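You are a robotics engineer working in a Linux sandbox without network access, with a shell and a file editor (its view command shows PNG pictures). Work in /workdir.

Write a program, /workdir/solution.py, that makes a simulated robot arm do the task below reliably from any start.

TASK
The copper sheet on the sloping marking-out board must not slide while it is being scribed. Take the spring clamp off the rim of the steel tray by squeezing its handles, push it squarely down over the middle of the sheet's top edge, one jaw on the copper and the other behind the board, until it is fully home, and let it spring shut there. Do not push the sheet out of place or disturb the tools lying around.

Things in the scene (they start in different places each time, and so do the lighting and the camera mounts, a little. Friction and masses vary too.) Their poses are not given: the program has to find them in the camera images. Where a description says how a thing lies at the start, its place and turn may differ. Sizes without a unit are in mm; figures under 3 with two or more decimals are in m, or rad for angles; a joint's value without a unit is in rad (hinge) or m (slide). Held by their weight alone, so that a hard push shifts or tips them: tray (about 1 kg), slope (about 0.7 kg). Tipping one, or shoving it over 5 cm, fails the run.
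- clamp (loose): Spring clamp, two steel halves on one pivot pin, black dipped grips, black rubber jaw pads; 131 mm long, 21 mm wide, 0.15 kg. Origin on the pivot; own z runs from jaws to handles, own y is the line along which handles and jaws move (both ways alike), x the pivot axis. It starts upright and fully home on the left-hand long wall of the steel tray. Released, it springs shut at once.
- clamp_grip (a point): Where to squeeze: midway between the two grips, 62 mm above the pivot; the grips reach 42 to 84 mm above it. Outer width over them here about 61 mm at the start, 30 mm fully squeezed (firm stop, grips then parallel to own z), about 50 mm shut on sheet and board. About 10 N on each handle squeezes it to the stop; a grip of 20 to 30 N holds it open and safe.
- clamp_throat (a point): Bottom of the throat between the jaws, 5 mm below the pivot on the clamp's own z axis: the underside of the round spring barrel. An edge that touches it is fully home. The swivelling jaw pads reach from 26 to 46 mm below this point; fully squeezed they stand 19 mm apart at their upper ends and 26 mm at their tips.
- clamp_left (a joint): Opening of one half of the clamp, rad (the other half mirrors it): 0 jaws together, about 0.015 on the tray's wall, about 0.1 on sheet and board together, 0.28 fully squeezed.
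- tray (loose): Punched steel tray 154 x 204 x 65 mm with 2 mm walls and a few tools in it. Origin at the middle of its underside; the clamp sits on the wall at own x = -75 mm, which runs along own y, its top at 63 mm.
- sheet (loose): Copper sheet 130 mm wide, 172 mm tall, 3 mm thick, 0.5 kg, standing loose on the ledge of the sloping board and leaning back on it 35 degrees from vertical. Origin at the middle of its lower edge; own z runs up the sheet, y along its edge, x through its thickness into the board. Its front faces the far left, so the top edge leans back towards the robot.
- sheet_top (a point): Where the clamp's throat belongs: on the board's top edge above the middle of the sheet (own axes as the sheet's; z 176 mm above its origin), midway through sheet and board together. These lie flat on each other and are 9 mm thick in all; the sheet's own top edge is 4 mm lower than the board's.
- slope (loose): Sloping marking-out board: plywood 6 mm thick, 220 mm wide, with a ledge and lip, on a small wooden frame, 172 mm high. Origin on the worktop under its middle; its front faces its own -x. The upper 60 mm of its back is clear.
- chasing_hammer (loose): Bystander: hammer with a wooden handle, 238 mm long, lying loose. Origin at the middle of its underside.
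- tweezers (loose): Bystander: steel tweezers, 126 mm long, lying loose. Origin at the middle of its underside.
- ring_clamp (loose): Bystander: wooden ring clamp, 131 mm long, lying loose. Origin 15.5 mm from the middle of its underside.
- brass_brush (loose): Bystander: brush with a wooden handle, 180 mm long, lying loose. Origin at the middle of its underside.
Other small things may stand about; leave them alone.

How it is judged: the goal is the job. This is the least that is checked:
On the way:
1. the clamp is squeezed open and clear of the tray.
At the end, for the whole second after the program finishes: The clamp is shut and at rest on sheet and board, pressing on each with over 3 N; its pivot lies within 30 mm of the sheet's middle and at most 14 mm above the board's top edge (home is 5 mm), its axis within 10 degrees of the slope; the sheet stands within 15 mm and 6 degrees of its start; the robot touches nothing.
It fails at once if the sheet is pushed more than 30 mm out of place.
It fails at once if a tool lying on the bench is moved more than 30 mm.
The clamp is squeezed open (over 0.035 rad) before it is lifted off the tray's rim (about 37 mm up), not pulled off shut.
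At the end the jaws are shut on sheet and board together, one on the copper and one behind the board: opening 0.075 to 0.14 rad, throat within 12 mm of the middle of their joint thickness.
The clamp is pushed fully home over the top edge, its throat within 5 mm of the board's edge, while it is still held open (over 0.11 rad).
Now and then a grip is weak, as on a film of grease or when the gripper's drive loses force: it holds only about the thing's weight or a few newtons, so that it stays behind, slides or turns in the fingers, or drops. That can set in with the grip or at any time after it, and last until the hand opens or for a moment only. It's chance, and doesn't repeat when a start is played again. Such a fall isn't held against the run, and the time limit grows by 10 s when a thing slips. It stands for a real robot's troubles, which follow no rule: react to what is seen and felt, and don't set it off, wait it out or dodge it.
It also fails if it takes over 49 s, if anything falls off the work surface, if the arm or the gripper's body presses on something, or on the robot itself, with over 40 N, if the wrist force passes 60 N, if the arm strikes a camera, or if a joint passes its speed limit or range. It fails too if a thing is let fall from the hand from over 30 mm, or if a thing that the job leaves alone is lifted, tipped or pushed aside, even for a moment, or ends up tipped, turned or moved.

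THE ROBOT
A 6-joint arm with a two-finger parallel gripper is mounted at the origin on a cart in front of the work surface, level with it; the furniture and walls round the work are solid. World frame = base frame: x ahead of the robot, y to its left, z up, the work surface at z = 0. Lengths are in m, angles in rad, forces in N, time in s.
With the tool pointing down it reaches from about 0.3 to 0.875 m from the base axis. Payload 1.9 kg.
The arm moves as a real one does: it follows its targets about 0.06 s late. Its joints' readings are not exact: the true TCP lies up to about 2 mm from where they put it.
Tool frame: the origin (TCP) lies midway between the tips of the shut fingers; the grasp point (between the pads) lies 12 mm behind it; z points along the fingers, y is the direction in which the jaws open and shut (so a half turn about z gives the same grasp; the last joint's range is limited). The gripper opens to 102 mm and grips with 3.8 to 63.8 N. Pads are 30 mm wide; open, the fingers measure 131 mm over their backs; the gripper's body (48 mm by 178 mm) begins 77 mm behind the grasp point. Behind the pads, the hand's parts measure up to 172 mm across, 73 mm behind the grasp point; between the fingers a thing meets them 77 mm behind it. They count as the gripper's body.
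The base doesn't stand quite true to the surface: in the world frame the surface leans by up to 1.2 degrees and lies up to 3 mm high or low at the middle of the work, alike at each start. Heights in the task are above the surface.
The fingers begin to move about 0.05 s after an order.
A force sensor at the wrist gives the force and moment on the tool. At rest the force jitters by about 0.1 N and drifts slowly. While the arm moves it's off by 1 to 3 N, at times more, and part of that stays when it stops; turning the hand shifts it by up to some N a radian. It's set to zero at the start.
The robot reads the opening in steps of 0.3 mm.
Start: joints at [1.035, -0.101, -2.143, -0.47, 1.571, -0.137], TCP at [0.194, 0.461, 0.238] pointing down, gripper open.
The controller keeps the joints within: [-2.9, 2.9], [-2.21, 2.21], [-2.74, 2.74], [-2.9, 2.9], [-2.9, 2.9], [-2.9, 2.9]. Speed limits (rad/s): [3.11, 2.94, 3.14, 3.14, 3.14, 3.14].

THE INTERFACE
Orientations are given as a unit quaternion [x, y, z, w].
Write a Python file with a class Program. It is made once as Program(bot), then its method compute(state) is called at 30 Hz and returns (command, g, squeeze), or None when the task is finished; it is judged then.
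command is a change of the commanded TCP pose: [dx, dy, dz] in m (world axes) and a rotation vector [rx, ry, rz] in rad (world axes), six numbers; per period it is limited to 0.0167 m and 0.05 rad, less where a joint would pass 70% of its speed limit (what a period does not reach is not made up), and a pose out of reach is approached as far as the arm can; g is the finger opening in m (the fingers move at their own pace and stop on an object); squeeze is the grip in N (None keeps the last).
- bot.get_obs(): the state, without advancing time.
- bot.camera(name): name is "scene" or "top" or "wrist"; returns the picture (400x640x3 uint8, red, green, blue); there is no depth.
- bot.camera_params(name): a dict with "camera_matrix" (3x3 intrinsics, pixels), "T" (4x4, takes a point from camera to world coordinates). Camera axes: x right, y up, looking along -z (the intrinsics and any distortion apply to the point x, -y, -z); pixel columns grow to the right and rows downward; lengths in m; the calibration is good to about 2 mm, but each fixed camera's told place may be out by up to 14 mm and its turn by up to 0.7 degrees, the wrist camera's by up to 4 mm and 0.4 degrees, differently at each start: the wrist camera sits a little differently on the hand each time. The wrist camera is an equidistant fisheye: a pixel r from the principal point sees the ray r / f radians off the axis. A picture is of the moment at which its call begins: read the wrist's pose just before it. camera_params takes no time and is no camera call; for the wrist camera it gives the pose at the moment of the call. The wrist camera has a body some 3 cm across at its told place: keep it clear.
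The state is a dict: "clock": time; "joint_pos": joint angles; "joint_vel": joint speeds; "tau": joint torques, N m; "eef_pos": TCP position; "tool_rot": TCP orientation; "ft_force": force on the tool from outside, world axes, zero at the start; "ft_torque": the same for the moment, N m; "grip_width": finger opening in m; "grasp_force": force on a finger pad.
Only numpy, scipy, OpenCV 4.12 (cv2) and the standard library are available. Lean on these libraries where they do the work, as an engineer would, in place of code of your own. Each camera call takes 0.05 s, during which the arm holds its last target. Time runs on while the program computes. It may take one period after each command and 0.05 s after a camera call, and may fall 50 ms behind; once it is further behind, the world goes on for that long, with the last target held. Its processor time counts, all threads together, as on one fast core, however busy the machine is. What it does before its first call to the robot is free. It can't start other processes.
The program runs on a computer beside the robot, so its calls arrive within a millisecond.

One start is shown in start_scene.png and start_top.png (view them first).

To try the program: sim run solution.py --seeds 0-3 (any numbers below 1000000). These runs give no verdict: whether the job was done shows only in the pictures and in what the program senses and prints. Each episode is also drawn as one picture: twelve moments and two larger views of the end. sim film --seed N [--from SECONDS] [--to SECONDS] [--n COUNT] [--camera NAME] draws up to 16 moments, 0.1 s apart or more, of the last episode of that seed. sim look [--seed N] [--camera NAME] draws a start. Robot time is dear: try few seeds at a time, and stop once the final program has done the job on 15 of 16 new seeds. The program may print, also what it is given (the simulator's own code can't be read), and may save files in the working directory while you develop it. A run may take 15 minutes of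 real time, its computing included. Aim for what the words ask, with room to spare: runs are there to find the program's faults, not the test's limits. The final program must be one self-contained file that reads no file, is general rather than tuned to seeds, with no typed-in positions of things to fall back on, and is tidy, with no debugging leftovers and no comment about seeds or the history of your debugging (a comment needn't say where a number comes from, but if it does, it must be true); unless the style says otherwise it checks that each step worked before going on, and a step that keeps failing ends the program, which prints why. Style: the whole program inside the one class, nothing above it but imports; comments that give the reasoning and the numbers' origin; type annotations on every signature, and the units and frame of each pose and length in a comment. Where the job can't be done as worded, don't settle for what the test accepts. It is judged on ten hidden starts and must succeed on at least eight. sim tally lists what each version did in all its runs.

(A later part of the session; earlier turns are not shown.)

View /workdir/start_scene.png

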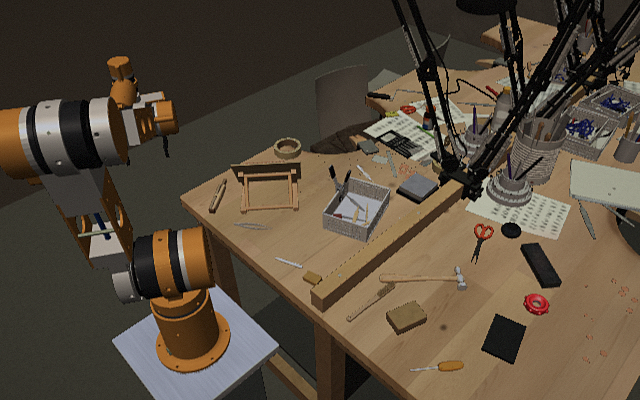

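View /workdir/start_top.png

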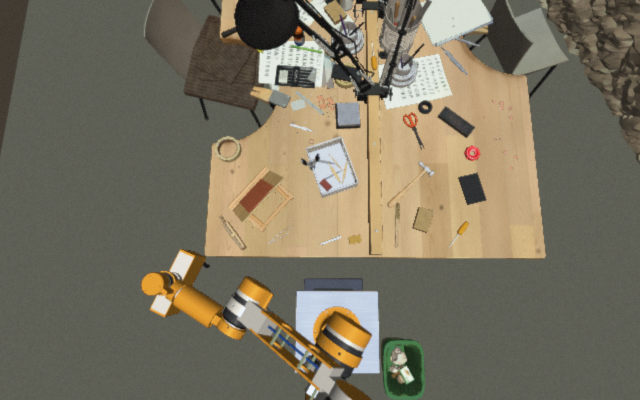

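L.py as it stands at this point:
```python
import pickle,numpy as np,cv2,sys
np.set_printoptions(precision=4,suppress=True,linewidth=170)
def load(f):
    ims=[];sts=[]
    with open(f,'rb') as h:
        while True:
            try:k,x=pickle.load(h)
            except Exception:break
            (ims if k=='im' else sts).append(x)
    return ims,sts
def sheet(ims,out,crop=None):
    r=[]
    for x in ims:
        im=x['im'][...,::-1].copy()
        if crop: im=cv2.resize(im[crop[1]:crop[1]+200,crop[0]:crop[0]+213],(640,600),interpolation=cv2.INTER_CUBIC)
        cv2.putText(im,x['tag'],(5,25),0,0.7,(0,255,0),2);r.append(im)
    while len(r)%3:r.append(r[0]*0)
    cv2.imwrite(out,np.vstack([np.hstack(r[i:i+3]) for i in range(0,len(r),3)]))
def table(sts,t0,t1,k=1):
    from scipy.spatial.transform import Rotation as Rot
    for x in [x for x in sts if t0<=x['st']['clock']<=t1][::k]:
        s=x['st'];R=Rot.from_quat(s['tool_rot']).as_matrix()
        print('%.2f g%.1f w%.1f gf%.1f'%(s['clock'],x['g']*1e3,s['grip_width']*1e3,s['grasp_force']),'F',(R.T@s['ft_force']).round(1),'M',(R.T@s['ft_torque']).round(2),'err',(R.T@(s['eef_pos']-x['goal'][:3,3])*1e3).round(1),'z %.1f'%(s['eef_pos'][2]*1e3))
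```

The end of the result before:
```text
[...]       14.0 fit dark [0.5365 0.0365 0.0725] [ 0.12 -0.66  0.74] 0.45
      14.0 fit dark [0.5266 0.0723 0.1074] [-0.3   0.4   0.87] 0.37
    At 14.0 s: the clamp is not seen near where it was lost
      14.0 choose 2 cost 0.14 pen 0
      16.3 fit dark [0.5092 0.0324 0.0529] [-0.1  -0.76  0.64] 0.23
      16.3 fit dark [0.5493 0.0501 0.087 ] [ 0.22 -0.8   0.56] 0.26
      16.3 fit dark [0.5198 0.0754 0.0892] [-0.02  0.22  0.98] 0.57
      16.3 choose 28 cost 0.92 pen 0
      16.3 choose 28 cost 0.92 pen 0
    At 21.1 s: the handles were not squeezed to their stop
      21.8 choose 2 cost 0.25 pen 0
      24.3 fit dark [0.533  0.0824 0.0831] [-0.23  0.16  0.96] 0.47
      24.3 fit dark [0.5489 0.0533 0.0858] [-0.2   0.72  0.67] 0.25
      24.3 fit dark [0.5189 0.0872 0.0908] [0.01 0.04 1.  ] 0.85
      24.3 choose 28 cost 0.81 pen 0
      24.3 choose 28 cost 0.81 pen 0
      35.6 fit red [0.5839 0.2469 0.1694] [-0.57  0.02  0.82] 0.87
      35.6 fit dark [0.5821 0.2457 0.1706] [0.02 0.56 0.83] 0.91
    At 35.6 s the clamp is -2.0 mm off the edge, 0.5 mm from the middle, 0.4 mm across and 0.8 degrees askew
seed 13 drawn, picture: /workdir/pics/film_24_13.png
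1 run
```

```bash
cd /workdir; python3 -c "
from L import *
i,s=load('d/r_22026491.pkl');i3,s3=load('d/r_22048957.pkl');sheet(i[9:15]+i3[6:15],'m.png')
table(s,31,42.5,4);print();table(load('d/r_22038623.pkl')[1],14.5,16,2)"; sim film --seed 9 --from 16 --to 43 --n 16
```

View /workdir/m.png

```text
31.02 g91.0 w91.0 gf0.0 F [ 0.3  1.5 -0.6] M [ 0.04 -0.4  -0.03] err [  7.1   0.1 -14.5] z 168.2
31.15 g91.0 w91.0 gf0.0 F [ 0.4  1.6 -0.6] M [ 0.04 -0.41 -0.02] err [  8.1   0.4 -16.1] z 145.7
31.28 g91.0 w91.0 gf0.0 F [-0.5  1.6 -0.6] M [ 0.05 -0.42 -0.03] err [  8.4   0.5 -16.5] z 120.2
31.42 g91.0 w91.0 gf0.0 F [ 0.3  3.3 -0.3] M [ 0.04 -0.42 -0.02] err [  7.8   0.7 -15.3] z 93.8
31.55 g91.0 w91.0 gf0.0 F [-0.4  0.9  0.3] M [ 0.05 -0.42 -0.02] err [  6.4   0.9 -12.5] z 68.9
31.68 g91.0 w91.0 gf0.0 F [-2.1  1.3 -0.4] M [ 0.04 -0.42 -0.02] err [ 4.3  1.1 -8.1] z 48.2
31.82 g91.0 w91.0 gf0.0 F [-1.7  2.1  0.4] M [ 0.05 -0.44 -0.02] err [ 1.3  1.2 -2.2] z 33.9
31.95 g91.0 w91.0 gf0.0 F [-0.2  0.9  0.4] M [ 0.03 -0.43 -0.03] err [ 0.3  1.  -0.1] z 29.2
32.08 g91.0 w91.0 gf0.0 F [-0.1  0.9 -0.2] M [ 0.06 -0.39 -0.02] err [ 2.8 -0.9 -6.2] z 28.7
32.22 g91.0 w91.0 gf0.0 F [-0.5  1.3 -0. ] M [ 0.04 -0.42 -0.03] err [ 2.4  0.1 -4.6] z 19.6
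32.35 g91.0 w91.0 gf0.0 F [-0.9  1.2  0.5] M [ 0.05 -0.44 -0.03] err [0.3 1.1 0.3] z 10.8
32.48 g91.0 w91.0 gf0.0 F [0.1 1.2 0.3] M [ 0.04 -0.43 -0.03] err [-0.6  0.9  2. ] z 8.9
32.62 g91.0 w91.0 gf0.0 F [-0.6  1.5 -0.3] M [ 0.05 -0.41 -0.02] err [-0.2 -0.2  0.5] z 10.4
32.75 g85.0 w90.3 gf0.0 F [-0.1  1.3  0. ] M [ 0.04 -0.42 -0.03] err [-0.1 -0.3  0.2] z 10.7
32.88 g77.0 w83.7 gf0.0 F [-0.   1.4  0.1] M [ 0.05 -0.41 -0.02] err [-0.1 -0.3  0.2] z 10.7
33.02 g69.0 w75.8 gf0.0 F [-0.2  1.3  0.2] M [ 0.06 -0.42 -0.03] err [ 0.5 -0.3  0.6] z 10.7
33.15 g61.0 w67.8 gf4.4 F [0.2 1.4 0.6] M [ 0.04 -0.47 -0.02] err [ 1.5 -0.7  1. ] z 10.9
33.28 g53.0 w59.9 gf5.6 F [ 0.5  1.7 -0.9] M [-0.12 -0.33 -0.05] err [ 1.1 -0.5  1. ] z 10.8
33.42 g45.0 w51.9 gf6.8 F [ 1.   2.4 -1.5] M [-0.23 -0.22 -0.07] err [ 0.7 -0.4  0.8] z 10.9
33.55 g37.0 w43.9 gf7.9 F [ 1.2  2.3 -2.5] M [-0.28 -0.14 -0.07] err [ 0.4 -0.3  0.7] z 11.0
33.68 g29.0 w36.0 gf9.0 F [ 1.5  2.2 -2.7] M [-0.3  -0.12 -0.07] err [ 0.2 -0.2  0.7] z 11.1
33.82 g15.0 w29.1 gf29.6 F [ 0.9  1.9 -5. ] M [-0.18 -0.39 -0.08] err [-0.7 -0.3  0.8] z 11.3
33.95 g15.0 w29.1 gf29.5 F [-0.7  0.7  2.4] M [ 0.07 -0.7  -0.02] err [-5.4  0.3 10.4] z 12.5
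34.08 g15.0 w29.1 gf29.5 F [-1.3  0.6  0.8] M [ 0.09 -0.68 -0.03] err [-9.5  0.5 19. ] z 27.4
34.22 g15.0 w29.1 gf29.5 F [-0.3  1.4  2.1] M [ 0.07 -0.66 -0.02] err [-11.7   0.3  23.3] z 55.8
34.35 g15.0 w29.1 gf29.5 F [-0.1  1.2  2.2] M [ 0.06 -0.63 -0.03] err [-12.6  -0.4  24.5] z 92.3
34.48 g15.0 w29.1 gf29.5 F [-0.8  1.   3. ] M [ 0.06 -0.63 -0.03] err [-12.3  -0.9  23.6] z 132.2
34.62 g15.0 w29.1 gf29.5 F [-0.1  0.9  0.9] M [ 0.05 -0.61 -0.02] err [-10.9  -1.   20.7] z 171.5
34.75 g15.0 w29.1 gf29.5 F [0.9 0.5 0.4] M [ 0.05 -0.6  -0.02] err [-8.4 -0.9 15.8] z 206.3
34.88 g15.0 w29.1 gf29.5 F [-0.8  0.2  1.4] M [ 0.05 -0.58 -0.02] err [-4.7 -0.7  8.8] z 232.7
35.02 g15.0 w29.1 gf29.5 F [-0.4  1.3  0.9] M [ 0.04 -0.56 -0.03] err [-0.1 -0.4  0.2] z 247.2
35.15 g15.0 w29.1 gf29.5 F [-0.3  1.6  1.1] M [ 0.04 -0.61 -0.02] err [0.4 0.8 1.6] z 247.6
35.28 g15.0 w29.1 gf29.5 F [-1.1  0.6  0.7] M [ 0.06 -0.6  -0.02] err [-0.2  1.8  5.1] z 247.2
35.42 g15.0 w29.1 gf29.5 F [-1.4  0.8  2.1] M [ 0.07 -0.54 -0.02] err [0.5 2.3 6.1] z 250.9
35.55 g15.0 w29.1 gf29.5 F [-1.5  2.3  3.3] M [ 0.07 -0.44 -0.01] err [1.  3.1 6.5] z 255.8
35.68 g15.0 w29.1 gf29.5 F [-0.4  0.3  1.1] M [ 0.06 -0.33 -0.03] err [1.1 4.  6.5] z 261.6
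35.82 g15.0 w29.1 gf29.5 F [-2.   1.5  0.9] M [ 0.04 -0.19 -0.02] err [0.9 4.8 6.1] z 268.0
35.95 g15.0 w29.1 gf29.5 F [-1.6  2.2  1.1] M [ 0.01 -0.04 -0.01] err [0.4 6.  6.2] z 273.6
36.08 g15.0 w29.1 gf29.5 F [-0.5 -0.6  2.5] M [-0.05  0.12 -0.01] err [-0.3  6.3  4.5] z 280.4
36.22 g15.0 w29.1 gf29.5 F [-0.6  1.5  1.3] M [-0.11  0.27 -0.01] err [-1.2  6.7  3.3] z 285.7
36.35 g15.0 w29.1 gf29.5 F [1.  1.2 2.4] M [-0.19  0.41 -0.01] err [-2.3  6.9  2.5] z 289.3
36.48 g15.0 w29.1 gf29.5 F [-0.1  1.8 -0.3] M [-0.29  0.54  0.  ] err [-3.3  6.7  1.9] z 291.5
36.62 g15.0 w29.1 gf29.5 F [0.7 2.4 3. ] M [-0.37  0.65  0.  ] err [-4.1  6.2  1.6] z 292.1
36.75 g15.0 w29.1 gf29.5 F [1.5 1.  0.2] M [-0.46  0.73  0.01] err [-4.5  5.5  1.5] z 291.4
36.88 g15.0 w29.1 gf29.5 F [1.4 0.8 0.2] M [-0.54  0.77  0.01] err [-4.1  4.6  1.6] z 289.7
37.02 g15.0 w29.1 gf29.5 F [ 0.8  1.4 -0.3] M [-0.59  0.81  0.02] err [-3.   3.7  1.8] z 287.4
37.15 g15.0 w29.1 gf29.5 F [0.3 1.4 1.6] M [-0.64  0.84  0.01] err [-1.2  3.   1.9] z 285.1
37.28 g15.0 w29.1 gf29.5 F [1.3 0.5 1.4] M [-0.67  0.85  0.01] err [1.1 2.5 1.4] z 283.2
37.42 g15.0 w29.1 gf29.5 F [1.3 1.9 1.2] M [-0.7   0.86  0.02] err [2.4 2.  1. ] z 282.7
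37.55 g15.0 w29.1 gf29.5 F [1. 2. 1.] M [-0.67  0.8   0.02] err [ 0.3  0.5 -0.1] z 285.5
37.68 g15.0 w29.1 gf29.5 F [1.2 2.  0.9] M [-0.72  0.82  0.03] err [-3.1  0.  -2.1] z 286.3
37.82 g15.0 w29.1 gf29.5 F [1.3 1.7 0.5] M [-0.66  0.81  0.02] err [-4.7 -0.7 -3.4] z 282.8
37.95 g15.0 w29.1 gf29.5 F [0.7 1.1 0.7] M [-0.7   0.82  0.03] err [-3.7  0.3 -2. ] z 275.5
38.08 g15.0 w29.1 gf29.5 F [0.9 2.2 1.6] M [-0.69  0.82  0.02] err [-3.3  0.4 -1.9] z 269.6
38.22 g15.0 w29.1 gf29.5 F [1.2 0.7 1.2] M [-0.68  0.82  0.02] err [-3.2  0.3 -2. ] z 264.2
38.35 g15.0 w29.1 gf29.5 F [0.9 0.6 0.3] M [-0.69  0.82  0.02] err [-2.7  0.4 -1.7] z 258.9
38.48 g15.0 w29.1 gf29.5 F [0.8 1.5 0.9] M [-0.68  0.82  0.02] err [-2.3  0.4 -1.4] z 254.4
38.62 g15.0 w29.1 gf29.5 F [0.9 1.7 0.7] M [-0.68  0.81  0.02] err [-1.9  0.3 -1.3] z 250.5
38.75 g15.0 w29.1 gf29.5 F [1.1 2.  0.8] M [-0.69  0.82  0.02] err [-1.8  0.3 -1.2] z 247.1
38.88 g15.0 w29.1 gf29.5 F [1.1 1.3 1.2] M [-0.69  0.82  0.03] err [-1.7  0.3 -1.2] z 243.9
39.02 g15.0 w29.1 gf29.5 F [0.3 1.5 0.6] M [-0.69  0.82  0.02] err [-1.6  0.3 -1.1] z 240.7
39.15 g15.0 w29.1 gf29.5 F [1.5 1.7 0.5] M [-0.69  0.81  0.03] err [-1.5  0.3 -1.1] z 237.7
39.28 g15.0 w29.1 gf29.5 F [0.9 1.4 1.3] M [-0.68  0.82  0.02] err [-1.5  0.3 -1. ] z 234.8
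39.42 g15.0 w29.1 gf29.5 F [1.1 1.7 1.2] M [-0.7   0.81  0.02] err [-1.4  0.3 -0.9] z 231.9
39.55 g15.0 w29.1 gf29.5 F [1.  1.9 2. ] M [-0.69  0.83  0.01] err [-0.9  0.4 -0.6] z 229.3
39.68 g15.0 w29.1 gf29.5 F [0.5 2.  1.2] M [-0.69  0.82  0.02] err [-0.5  0.4 -0.4] z 227.4
39.82 g15.0 w29.1 gf29.5 F [0.8 2.2 1.6] M [-0.68  0.82  0.02] err [-0.3  0.3 -0.3] z 226.0
39.95 g15.0 w29.1 gf29.5 F [0.7 1.7 1.3] M [-0.68  0.81  0.02] err [-0.3  0.3 -0.3] z 225.0
40.08 g15.0 w29.1 gf29.5 F [0.7 1.6 1.3] M [-0.68  0.82  0.02] err [-0.3  0.3 -0.3] z 223.9
40.22 g15.0 w29.1 gf29.5 F [0.7 2.1 1.1] M [-0.69  0.82  0.01] err [-0.3  0.3 -0.3] z 222.7
40.35 g15.0 w29.1 gf29.5 F [0.5 1.9 0.9] M [-0.69  0.82  0.02] err [-0.3  0.3 -0.3] z 221.6
40.48 g15.0 w29.1 gf29.5 F [0.3 1.7 1. ] M [-0.68  0.82  0.01] err [-0.3  0.3 -0.3] z 220.5
40.62 g15.0 w29.1 gf29.5 F [0.9 1.9 1.1] M [-0.69  0.82  0.03] err [-0.3  0.3 -0.3] z 219.4
40.75 g15.0 w29.1 gf29.5 F [0.9 1.9 0.9] M [-0.69  0.82  0.02] err [-0.3  0.3 -0.3] z 218.3
40.88 g15.0 w29.1 gf29.5 F [-3.3  1.9 -1.5] M [-0.66 -0.06  0.01] err [-0.1  0.4 -0.1] z 217.2
41.02 g15.0 w29.1 gf29.6 F [-7.   1.7 -4. ] M [-0.61 -0.86 -0.02] err [ 0.1  0.4 -0. ] z 217.0
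41.15 g31.6 w29.1 gf29.6 F [-7.1  1.8 -4.1] M [-0.62 -0.86 -0.02] err [0.2 0.4 0. ] z 217.0
41.28 g36.4 w32.5 gf8.9 F [-2.4  2.4 -1.2] M [-0.78  0.17  0.03] err [ 0.   0.4 -0.1] z 216.9
41.42 g41.2 w37.4 gf8.3 F [-2.4  1.6 -0.9] M [-0.68  0.12  0.01] err [ 0.1  0.3 -0.1] z 216.5
41.55 g46.0 w42.2 gf7.6 F [-2.1  1.3 -0.9] M [-0.6   0.17 -0.02] err [ 0.1  0.2 -0.1] z 216.0
41.68 g50.8 w47.1 gf7.0 F [-1.6  1.1 -0.6] M [-0.51  0.29 -0.02] err [ 0.1  0.1 -0.1] z 215.5
41.82 g55.6 w51.6 gf5.8 F [-0.6  0.4 -0.4] M [-0.35  0.5  -0.12] err [ 0.1 -0.  -0.2] z 215.0
41.95 g60.4 w56.4 gf1.6 F [0.2 0.8 0.1] M [-0.55  0.68 -0.06] err [ 0.1 -0.  -0.1] z 214.3
42.08 g65.2 w61.2 gf0.0 F [-0.2  1.1  0.6] M [-0.5   0.61 -0.02] err [0.5 0.4 0.5] z 213.5
42.22 g81.0 w66.8 gf0.0 F [-0.3  1.1  0.4] M [-0.49  0.6  -0.02] err [0.6 0.4 0.6] z 213.4
42.35 g81.0 w79.9 gf0.0 F [0.5 1.4 0.9] M [-0.5   0.63 -0.02] err [0.5 0.5 7.5] z 213.4
42.48 g81.0 w81.0 gf0.0 F [0.6 2.5 0.6] M [-0.48  0.58 -0.02] err [-0.9 -0.4 19.3] z 220.0

14.50 g60.0 w71.3 gf3.8 F [ 0.8 -0.8  1.3] M [0.04 0.07 0.01] err [ 0.6 -0.4 -3.5] z 280.4
14.57 g60.0 w71.3 gf3.8 F [-0.1 -0.6  0.7] M [-0.04 -0.01  0.  ] err [  0.5  -0.4 -10. ] z 279.5
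14.63 g60.0 w71.6 gf3.8 F [ 0.1 -1.8  1.1] M [-0.02  0.03  0.01] err [  0.4  -0.9 -16.4] z 275.5
14.70 g60.0 w71.6 gf3.8 F [-0.6 -0.6  1.5] M [-0.02 -0.01  0.01] err [  0.1  -1.  -20.2] z 266.7
14.77 g60.0 w71.6 gf3.8 F [-1.1 -1.   2.5] M [-0.03  0.01  0.01] err [ -0.3  -0.8 -22.3] z 254.4
14.83 g60.0 w71.3 gf3.8 F [-0.5 -0.6  2.6] M [-0.03 -0.    0.  ] err [ -0.7  -0.8 -23.5] z 240.1
14.90 g60.0 w71.3 gf3.8 F [-0.3 -2.1  3. ] M [-0.03  0.01  0.01] err [ -1.   -0.7 -24. ] z 224.5
14.97 g60.0 w71.3 gf3.8 F [ 0.2 -0.8  1.3] M [-0.02  0.01  0.01] err [ -1.4  -0.7 -23.9] z 208.3
15.03 g60.0 w71.3 gf3.8 F [ 0.1 -2.4  2.1] M [-0.01  0.01  0.  ] err [ -1.6  -0.6 -22.9] z 191.8
15.10 g60.0 w71.3 gf3.8 F [ 1.7 -2.1  2.2] M [-0.03  0.01  0.01] err [ -1.7  -0.5 -21. ] z 175.6
15.17 g60.0 w71.3 gf3.8 F [ 1.1 -0.9  1.6] M [-0.02  0.01  0.01] err [ -1.7  -0.2 -18.3] z 160.2
15.23 g60.0 w71.3 gf3.8 F [-1.1  0.   2.7] M [-0.02  0.01  0.01] err [ -1.8   0.  -14.7] z 146.3
15.30 g60.0 w71.3 gf3.8 F [-0.4  0.4  3.6] M [-0.02  0.01  0.  ] err [ -1.8   0.3 -10.3] z 134.5
15.37 g60.0 w71.3 gf3.8 F [ 0.4 -1.1  1.8] M [-0.01  0.01  0.01] err [-1.9  0.6 -5.1] z 125.3
15.43 g60.0 w71.3 gf3.8 F [ 0.3 -0.8  1.7] M [-0.01  0.01  0.  ] err [-1.9  0.8 -0.2] z 119.4
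15.50 g60.0 w71.3 gf3.8 F [-0.1 -0.6  2.5] M [-0.05 -0.    0.  ] err [-1.6  0.6 -1.3] z 117.8
15.57 g60.0 w71.3 gf3.8 F [ 0.6 -0.9  0.8] M [-0.02  0.    0.  ] err [-0.7 -0.8 -6.8] z 118.9
15.63 g60.0 w71.6 gf3.8 F [ 0.8 -0.1  0.1] M [0.01 0.02 0.01] err [  0.1  -2.1 -10.7] z 117.9
15.70 g60.0 w71.6 gf3.8 F [ 0.4  1.1 -0.3] M [0.   0.01 0.  ] err [  0.2  -1.9 -10.1] z 112.8
15.77 g60.0 w71.3 gf3.8 F [1.3 0.5 0.6] M [-0.03  0.01  0.  ] err [-0.3 -0.8 -6. ] z 106.0
15.83 g60.0 w72.3 gf3.9 F [ 0.4 -1.  -6.6] M [-0.07 -0.08  0.  ] err [0. 0. 0.] z 100.6
picture: /workdir/pics/part_0_9.png
```

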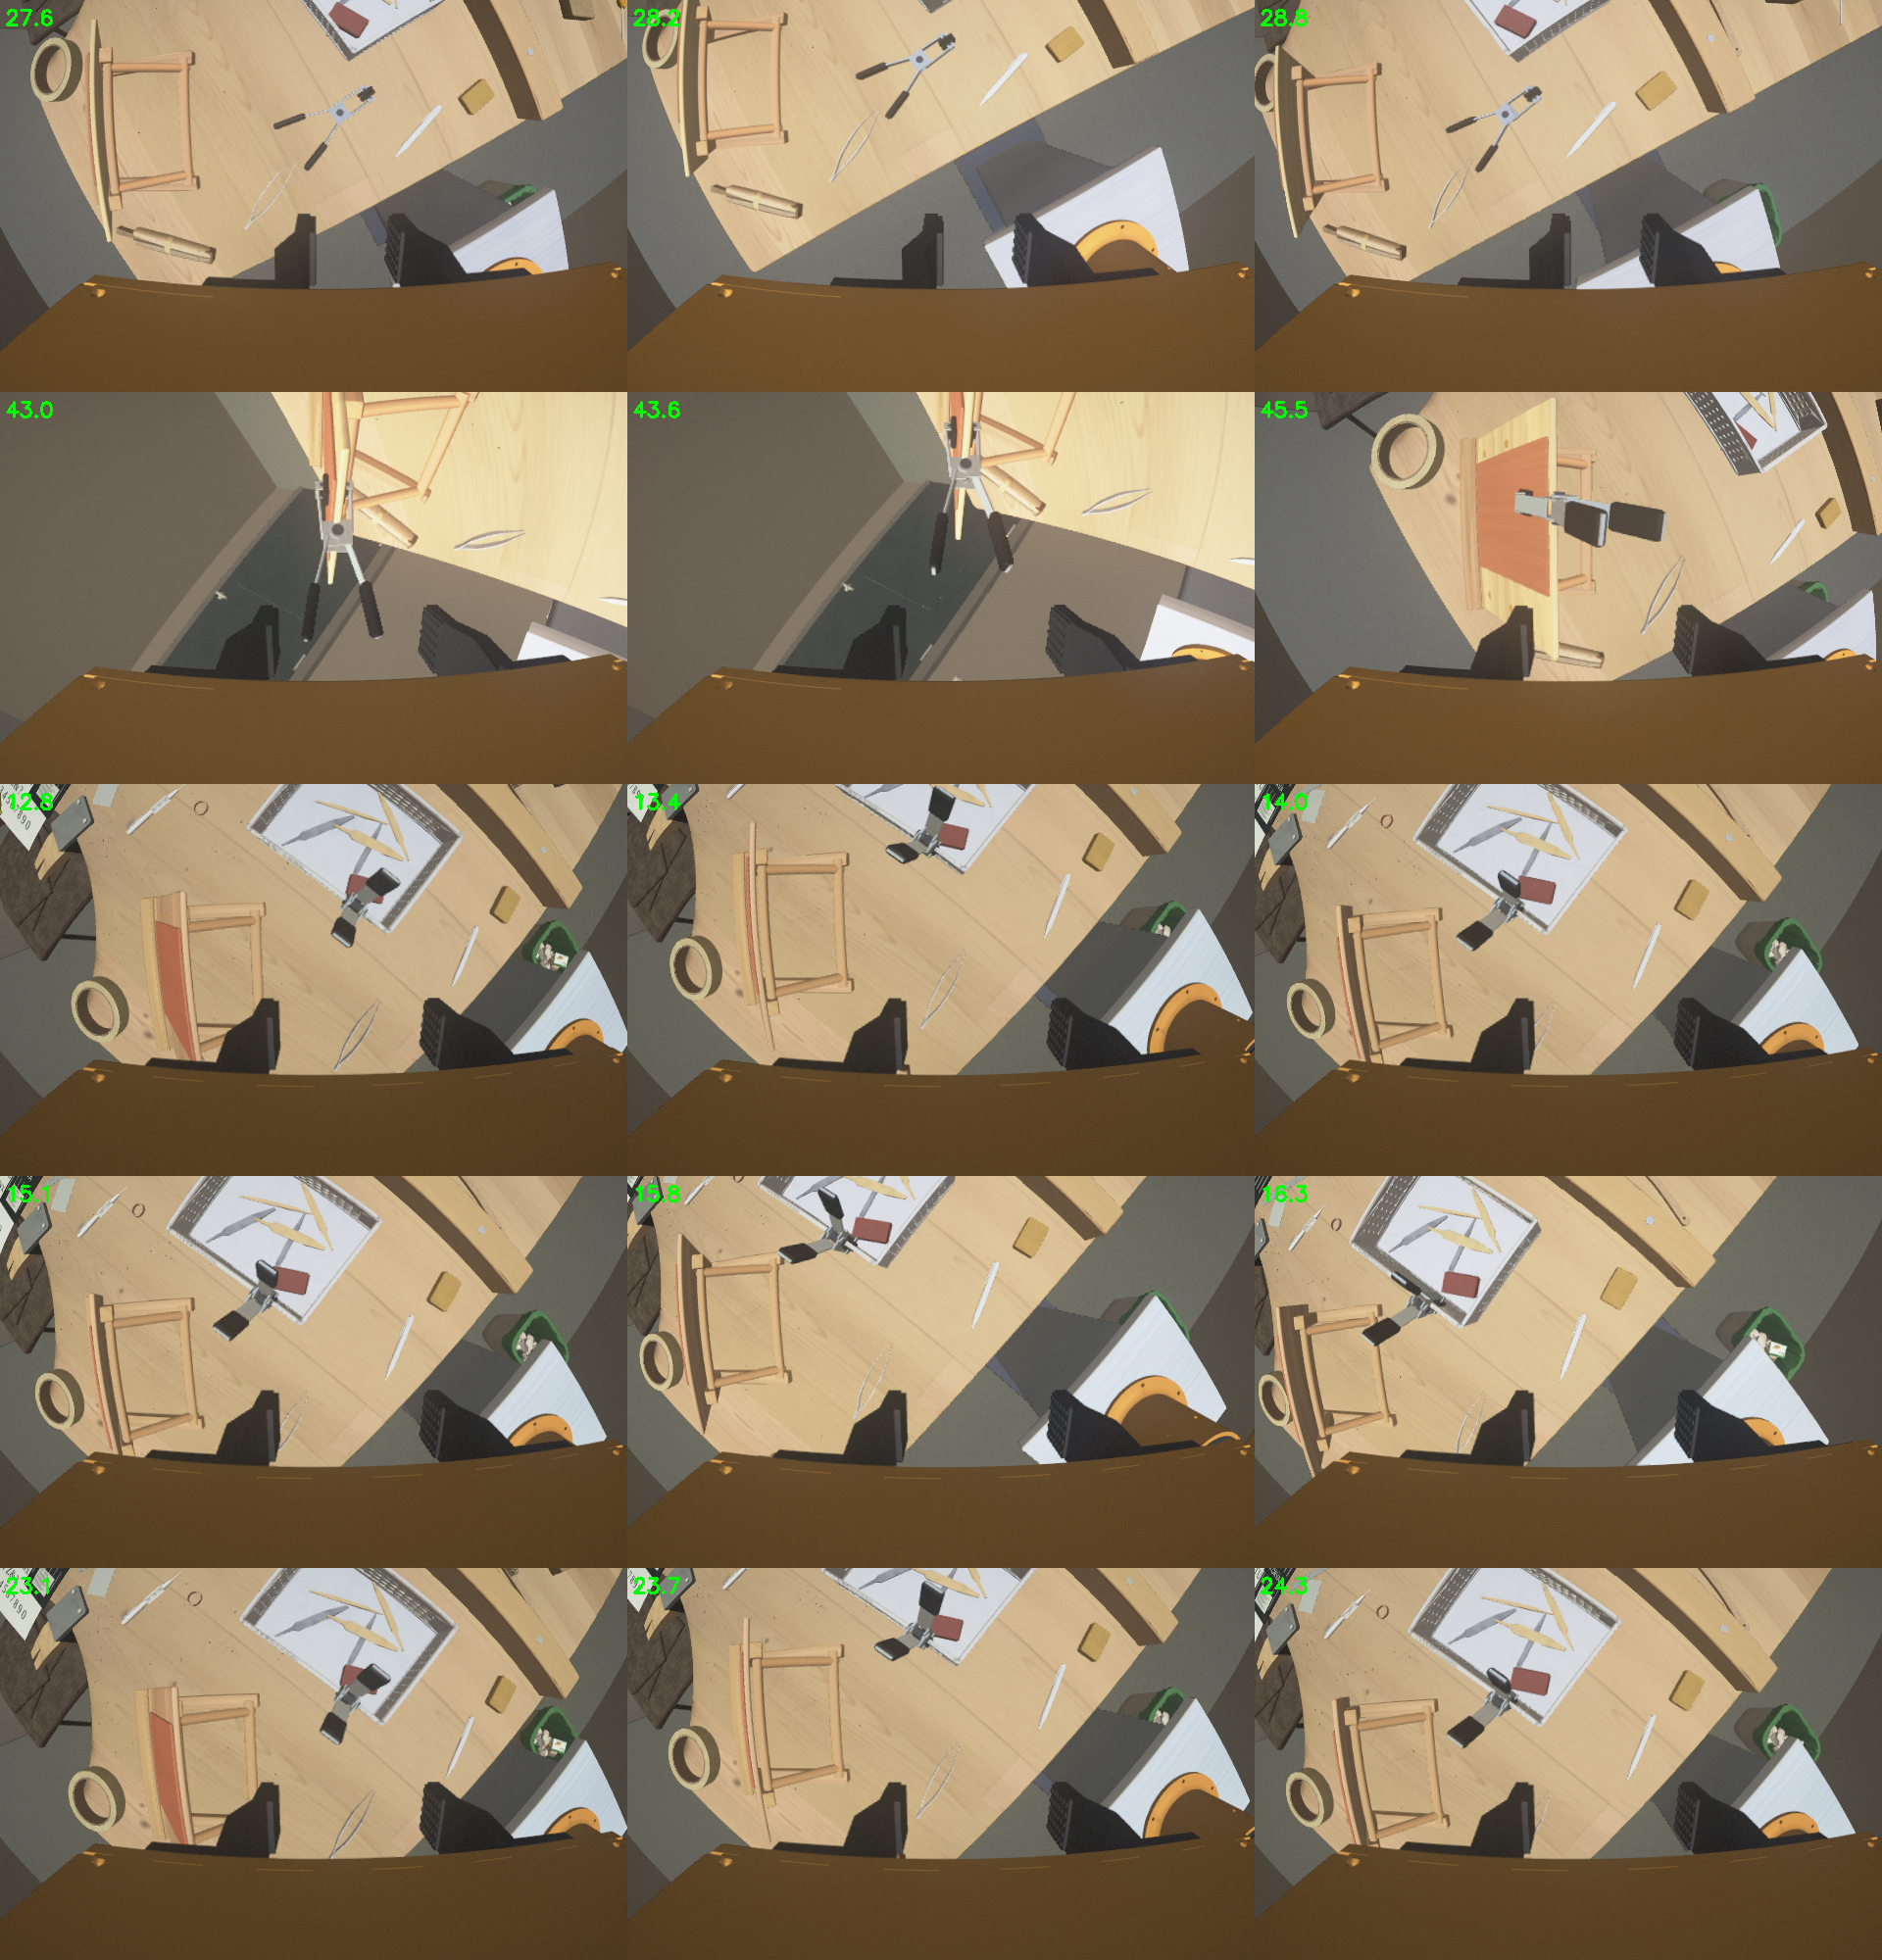

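```bash
cd /workdir; python3 -c "
from L import *
i,s=load('d/r_22026491.pkl');table(s,18,26.2,3)"; sim film --seed 9 --from 18 --to 26 --n 12 --camera wrist
```

```text
18.02 g40.0 w40.1 gf0.0 F [-0.1  0.1  0.2] M [-0.    0.13 -0.01] err [ -0.3  -1.4 -16.8] z 159.8
18.12 g40.0 w40.1 gf0.0 F [ 2.6  1.7 -0.1] M [-0.    0.12 -0.01] err [ -0.1  -1.2 -17.7] z 141.9
18.23 g40.0 w40.1 gf0.0 F [ 0.2  1.4 -0.7] M [-0.    0.12 -0.01] err [  0.   -1.1 -17.6] z 122.5
18.32 g40.0 w40.1 gf0.0 F [ 0.7  2.8 -1. ] M [-0.01  0.12 -0.01] err [  0.3  -0.9 -16.2] z 102.7
18.43 g40.0 w40.1 gf0.0 F [ 2.3  0.5 -0.8] M [-0.02  0.13 -0.01] err [  1.2  -0.2 -13.3] z 83.2
18.52 g40.0 w40.1 gf0.0 F [2.2 2.  0.3] M [ 0.    0.11 -0.01] err [ 1.8  0.3 -9.4] z 66.1
18.62 g40.0 w40.1 gf0.0 F [1.  1.1 0.5] M [ 0.    0.11 -0.01] err [ 2.1  0.4 -4.8] z 52.7
18.73 g40.0 w40.1 gf0.0 F [0.5 0.5 0.5] M [ 0.01  0.12 -0.01] err [2.3 0.6 0.8] z 44.0
18.82 g40.0 w40.1 gf0.0 F [0.6 1.2 0.5] M [-0.01  0.14 -0.01] err [1.7 0.5 0.9] z 41.8
18.93 g40.0 w40.1 gf0.0 F [-0.5  1.3 -0.7] M [ 0.01  0.1  -0.01] err [-0.4 -0.8 -5.4] z 43.4
19.02 g40.0 w40.1 gf0.0 F [ 0.6  1.2 -0.8] M [ 0.01  0.11 -0.01] err [-1.3 -1.2 -7.5] z 39.7
19.12 g40.0 w40.1 gf0.0 F [1.  1.1 0.8] M [-0.01  0.12 -0.02] err [-0.2 -0.3 -4.4] z 31.6
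19.23 g40.0 w40.1 gf0.0 F [1.7 1.8 0.3] M [-0.    0.12 -0.01] err [0.8 0.4 0.1] z 25.0
19.32 g40.0 w40.1 gf0.0 F [0.3 0.9 0.5] M [-0.01  0.13 -0.01] err [1.  0.6 2.4] z 22.7
19.43 g40.0 w40.1 gf0.0 F [0.1 1.2 0. ] M [ 0.    0.12 -0.02] err [0.4 0.2 1.3] z 23.8
19.52 g0.0 w38.8 gf0.0 F [0.3 0.9 0. ] M [ 0.    0.11 -0.01] err [-0.1 -0.1  0.4] z 24.8
19.62 g0.0 w17.0 gf15.2 F [  1.9   5.4 -10.1] M [-0.56  0.24 -0.11] err [-0.3 -0.3  0.1] z 25.1
19.73 g0.0 w15.9 gf41.8 F [ 0.3  1.2 -1.1] M [-0.03  0.21 -0.  ] err [-0.6 -0.6 -0.2] z 25.4
19.82 g0.0 w15.9 gf41.8 F [ 0.2  1.2 -1.1] M [-0.02  0.2  -0.01] err [-0.5 -0.6 -0.2] z 25.4
19.93 g0.0 w15.9 gf41.9 F [ 0.   0.9 -1.4] M [ 0.03  0.12 -0.  ] err [-0.4 -0.6  0.6] z 25.4
20.02 g0.0 w15.9 gf41.2 F [0.6 0.7 1.4] M [ 0.03  0.22 -0.01] err [-0.  -0.4  2. ] z 25.8
20.12 g0.0 w15.9 gf40.8 F [0.1 1.2 2. ] M [ 0.    0.19 -0.01] err [-0.  -0.4  1.6] z 27.4
20.23 g0.0 w15.9 gf40.8 F [0.5 0.8 1.4] M [ 0.01  0.18 -0.01] err [-1.6 -0.6  0.1] z 29.3
20.32 g0.0 w15.9 gf40.8 F [-0.4  1.3  2.1] M [-0.    0.13 -0.01] err [-5.6  0.3  1.1] z 28.8
20.43 g0.0 w15.9 gf40.8 F [-1.1  0.8  1.5] M [-0.01  0.14 -0.01] err [-8.3  1.3  2.5] z 27.9
20.52 g0.0 w15.9 gf40.7 F [ 0.6 -0.1  1.3] M [-0.01  0.12 -0.01] err [-9.7  0.9  2.5] z 28.2
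20.62 g0.0 w15.9 gf40.8 F [-1.  -0.4  3. ] M [-0.    0.18 -0.  ] err [-9.9  0.2  2.1] z 28.8
20.73 g0.0 w15.9 gf40.8 F [0.3 1.2 1.9] M [-0.   0.2 -0. ] err [-9.1 -0.2  1.7] z 29.3
20.82 g0.0 w15.9 gf40.8 F [0.2 1.3 1.8] M [ 0.01  0.22 -0.01] err [-7.1 -0.3  1.4] z 29.4
20.93 g0.0 w15.9 gf40.8 F [1.1 1.3 1.7] M [-0.    0.23 -0.  ] err [-4.1 -0.4  1. ] z 29.6
21.02 g0.0 w15.9 gf40.8 F [1.3 0.4 1.7] M [-0.    0.25 -0.01] err [-0.1 -0.4  1.1] z 29.6
21.12 g0.0 w15.9 gf40.8 F [0.5 0.8 2.3] M [ 0.03  0.18 -0.01] err [ 1.9 -0.4  9.2] z 30.3
21.23 g0.0 w15.9 gf40.8 F [1.3 0.8 4.9] M [-0.01  0.22 -0.01] err [ 4.4  0.5 20.1] z 36.7
21.32 g0.0 w15.9 gf40.8 F [2.3 0.2 4.2] M [ 0.01  0.19 -0.01] err [ 4.9  0.4 25.5] z 55.0
21.43 g0.0 w15.9 gf40.8 F [1.9 2.  1.8] M [ 0.    0.19 -0.01] err [ 4.9  0.1 27.6] z 80.7
21.52 g0.0 w15.9 gf40.8 F [1.6 2.9 3.1] M [-0.    0.19 -0.01] err [ 4.8  0.  27.8] z 109.8
21.62 g0.0 w15.9 gf40.8 F [0.2 3.2 2.7] M [-0.    0.19 -0.01] err [ 4.1 -0.3 25.6] z 140.6
21.73 g0.0 w15.9 gf40.8 F [0.4 0.4 2.2] M [-0.01  0.19 -0.01] err [ 3.2 -0.6 21.5] z 170.2
21.82 g0.0 w15.9 gf40.8 F [-0.2  0.7 -1.7] M [-0.    0.19 -0.02] err [ 2.1 -0.8 15.7] z 196.0
21.93 g0.0 w15.9 gf40.8 F [-0.3  1.7  0.4] M [-0.01  0.18 -0.01] err [ 0.8 -0.9  8. ] z 215.8
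22.02 g0.0 w15.9 gf40.8 F [ 0.4  0.7 -0.7] M [-0.01  0.18 -0.01] err [-1.  -1.1 -1. ] z 227.4
22.12 g0.0 w15.9 gf40.8 F [0.1 0.6 0.8] M [ 0.01  0.13 -0.01] err [-3.8 -0.6 -1. ] z 227.9
22.23 g0.0 w15.9 gf40.8 F [0.1 1.3 2.7] M [-0.01  0.14 -0.01] err [-6.   0.9  4. ] z 223.2
22.32 g0.0 w15.9 gf40.8 F [0.5 3.6 1.4] M [ 0.05  0.13 -0.  ] err [-8.6  0.   5. ] z 222.4
22.43 g0.0 w15.9 gf40.8 F [0.1 1.2 0.9] M [ 0.1   0.09 -0.  ] err [-10.9  -1.7   3.7] z 223.6
22.52 g0.0 w15.9 gf40.8 F [-0.6  0.2  1.3] M [ 0.15  0.06 -0.01] err [-12.   -3.6   2.1] z 224.7
22.62 g0.0 w15.9 gf40.8 F [0.6 1.8 1.6] M [ 0.22  0.03 -0.  ] err [-12.2  -5.4   0.2] z 225.8
22.73 g0.0 w15.9 gf40.8 F [0.9 1.2 3.5] M [ 0.3   0.01 -0.01] err [-11.5  -6.8  -1. ] z 226.2
22.82 g0.0 w15.9 gf40.8 F [0.  1.7 1. ] M [ 0.37 -0.01 -0.01] err [-10.2  -7.6  -1.7] z 226.2
22.93 g0.0 w15.9 gf40.8 F [-2.2  0.5  4.4] M [ 0.44 -0.03 -0.02] err [-8.3 -7.7 -2. ] z 226.1
23.02 g0.0 w15.9 gf40.8 F [0.4 0.  1.8] M [ 0.51 -0.01 -0.01] err [-5.8 -7.  -1.7] z 226.0
23.12 g0.0 w15.9 gf40.8 F [1.7 1.1 2.3] M [ 0.55 -0.01 -0.01] err [-3.8 -5.4 -0.9] z 226.0
23.23 g0.0 w15.9 gf40.8 F [-0.4  0.8  2.8] M [ 0.57 -0.01 -0.01] err [-1.8 -3.1  0.4] z 226.0
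23.32 g0.0 w15.9 gf40.8 F [-0.2  0.1  2.2] M [ 0.58 -0.02 -0.01] err [-0.2  0.4 -0.6] z 226.1
23.43 g0.0 w15.9 gf40.8 F [-0.2  1.2  0.6] M [ 0.53 -0.03 -0.01] err [  0.7   5.3 -10.2] z 224.7
23.52 g0.0 w15.9 gf40.8 F [ 0.8  1.  -1.7] M [ 0.55 -0.03 -0.  ] err [  1.1   8.9 -17.9] z 213.0
23.62 g0.0 w15.9 gf40.8 F [ 0.4 -0.7  0.6] M [ 0.57 -0.03 -0.01] err [  0.8  11.5 -21.5] z 191.8
23.73 g0.0 w15.9 gf40.8 F [-1.4 -0.2  0.8] M [ 0.59 -0.04 -0.01] err [  0.6  12.9 -23.2] z 165.4
23.82 g0.0 w15.9 gf40.8 F [-0.7 -0.2  2.7] M [ 0.61 -0.04 -0.01] err [  0.5  13.2 -23. ] z 136.5
23.93 g0.0 w15.9 gf40.8 F [-1.8 -1.6  1.4] M [ 0.63 -0.03 -0.  ] err [  0.3  12.3 -20.6] z 107.1
24.02 g0.0 w15.9 gf40.8 F [-0.4 -0.6  2.4] M [ 0.65 -0.04 -0.  ] err [ -0.1  10.3 -16. ] z 80.0
24.12 g0.0 w15.9 gf40.8 F [-1.5  1.3  3.6] M [ 0.67 -0.03 -0.  ] err [-0.5  7.2 -9.4] z 57.5
24.23 g0.0 w15.9 gf40.7 F [-0.3 -1.1  3.7] M [ 0.68 -0.04 -0.  ] err [-1.1  2.8 -0.8] z 42.2
24.32 g0.0 w15.9 gf40.7 F [-0.5 -0.3  2.6] M [ 0.64 -0.05 -0.01] err [-1.2  0.7  3.2] z 36.9
24.43 g0.0 w15.9 gf40.7 F [ 0.  -0.3  1.4] M [ 0.6  -0.03 -0.01] err [-0.4  0.7 -0.9] z 38.4
24.52 g0.0 w15.9 gf40.7 F [-0.1 -0.2  1.5] M [ 0.6  -0.02 -0.01] err [ 0.3  0.7 -4.3] z 38.3
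24.62 g0.0 w15.9 gf40.7 F [-0.9  0.1  2.1] M [ 0.6  -0.03 -0.  ] err [ 0.4  0.9 -4.5] z 35.1
24.73 g0.0 w15.9 gf40.7 F [-0.8 -0.3  1.6] M [ 0.61 -0.04 -0.01] err [ 0.2  1.3 -3.2] z 30.3
24.82 g0.0 w15.9 gf40.7 F [-0.9 -0.3  2.1] M [ 0.62 -0.04 -0.02] err [ 0.1  1.4 -2.4] z 25.9
24.93 g0.0 w15.9 gf40.3 F [-0.3  0.8  1.5] M [ 0.49 -0.03 -0.05] err [ 0.1  1.1 -1.8] z 22.0
25.02 g40.0 w16.3 gf39.3 F [ -1.6  16.3 -18.5] M [-3.03 -0.42 -0.14] err [ 0.2 -1.1  0.4] z 20.2
25.12 g40.0 w30.1 gf0.0 F [-0.5  1.   0.5] M [ 0.45 -0.04 -0.03] err [ 0.3 -1.1  0.2] z 20.3
25.23 g40.0 w38.8 gf0.0 F [-0.4  0.7  0.7] M [ 0.46 -0.03 -0.02] err [ 0.3 -0.8  4.2] z 20.2
25.32 g40.0 w39.8 gf0.2 F [-0.3  1.2  3.2] M [ 0.49 -0.02 -0.01] err [-0.1  1.  17.7] z 22.5
25.43 g40.0 w40.1 gf0.0 F [-0.4  2.1 -0.3] M [ 0.44 -0.04 -0.02] err [ 0.4  0.9 20.7] z 35.5
25.52 g40.0 w40.1 gf0.0 F [-0.4  0.5  0.3] M [ 0.45 -0.04 -0.02] err [ 1.  -0.2 11.5] z 53.0
25.62 g40.0 w40.1 gf0.0 F [ 0.7  1.3 -2.3] M [ 0.46 -0.04 -0.02] err [ 1.1 -2.7  1.6] z 64.0
25.73 g40.0 w40.1 gf0.0 F [ 0.3 -0.8  1.6] M [ 0.49 -0.05 -0.02] err [-0.3 -6.7 13. ] z 66.2
25.82 g40.0 w40.1 gf0.0 F [-1.6  0.   2.9] M [ 0.49 -0.04 -0.01] err [-1.3 -9.8 23.9] z 77.9
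25.93 g40.0 w40.1 gf0.0 F [-0.7 -0.1  0.7] M [ 0.48 -0.03 -0.02] err [ -1.2 -12.6  26.3] z 102.0
26.02 g40.0 w40.1 gf0.0 F [-0.9  1.8  0.3] M [ 0.45 -0.04 -0.02] err [ -1.  -13.5  25.7] z 131.6
26.12 g40.0 w40.1 gf0.0 F [ 0.8 -0.8  0.2] M [ 0.43 -0.04 -0.01] err [ -0.8 -12.6  23. ] z 162.0
picture: /workdir/pics/part_1_9.png
```

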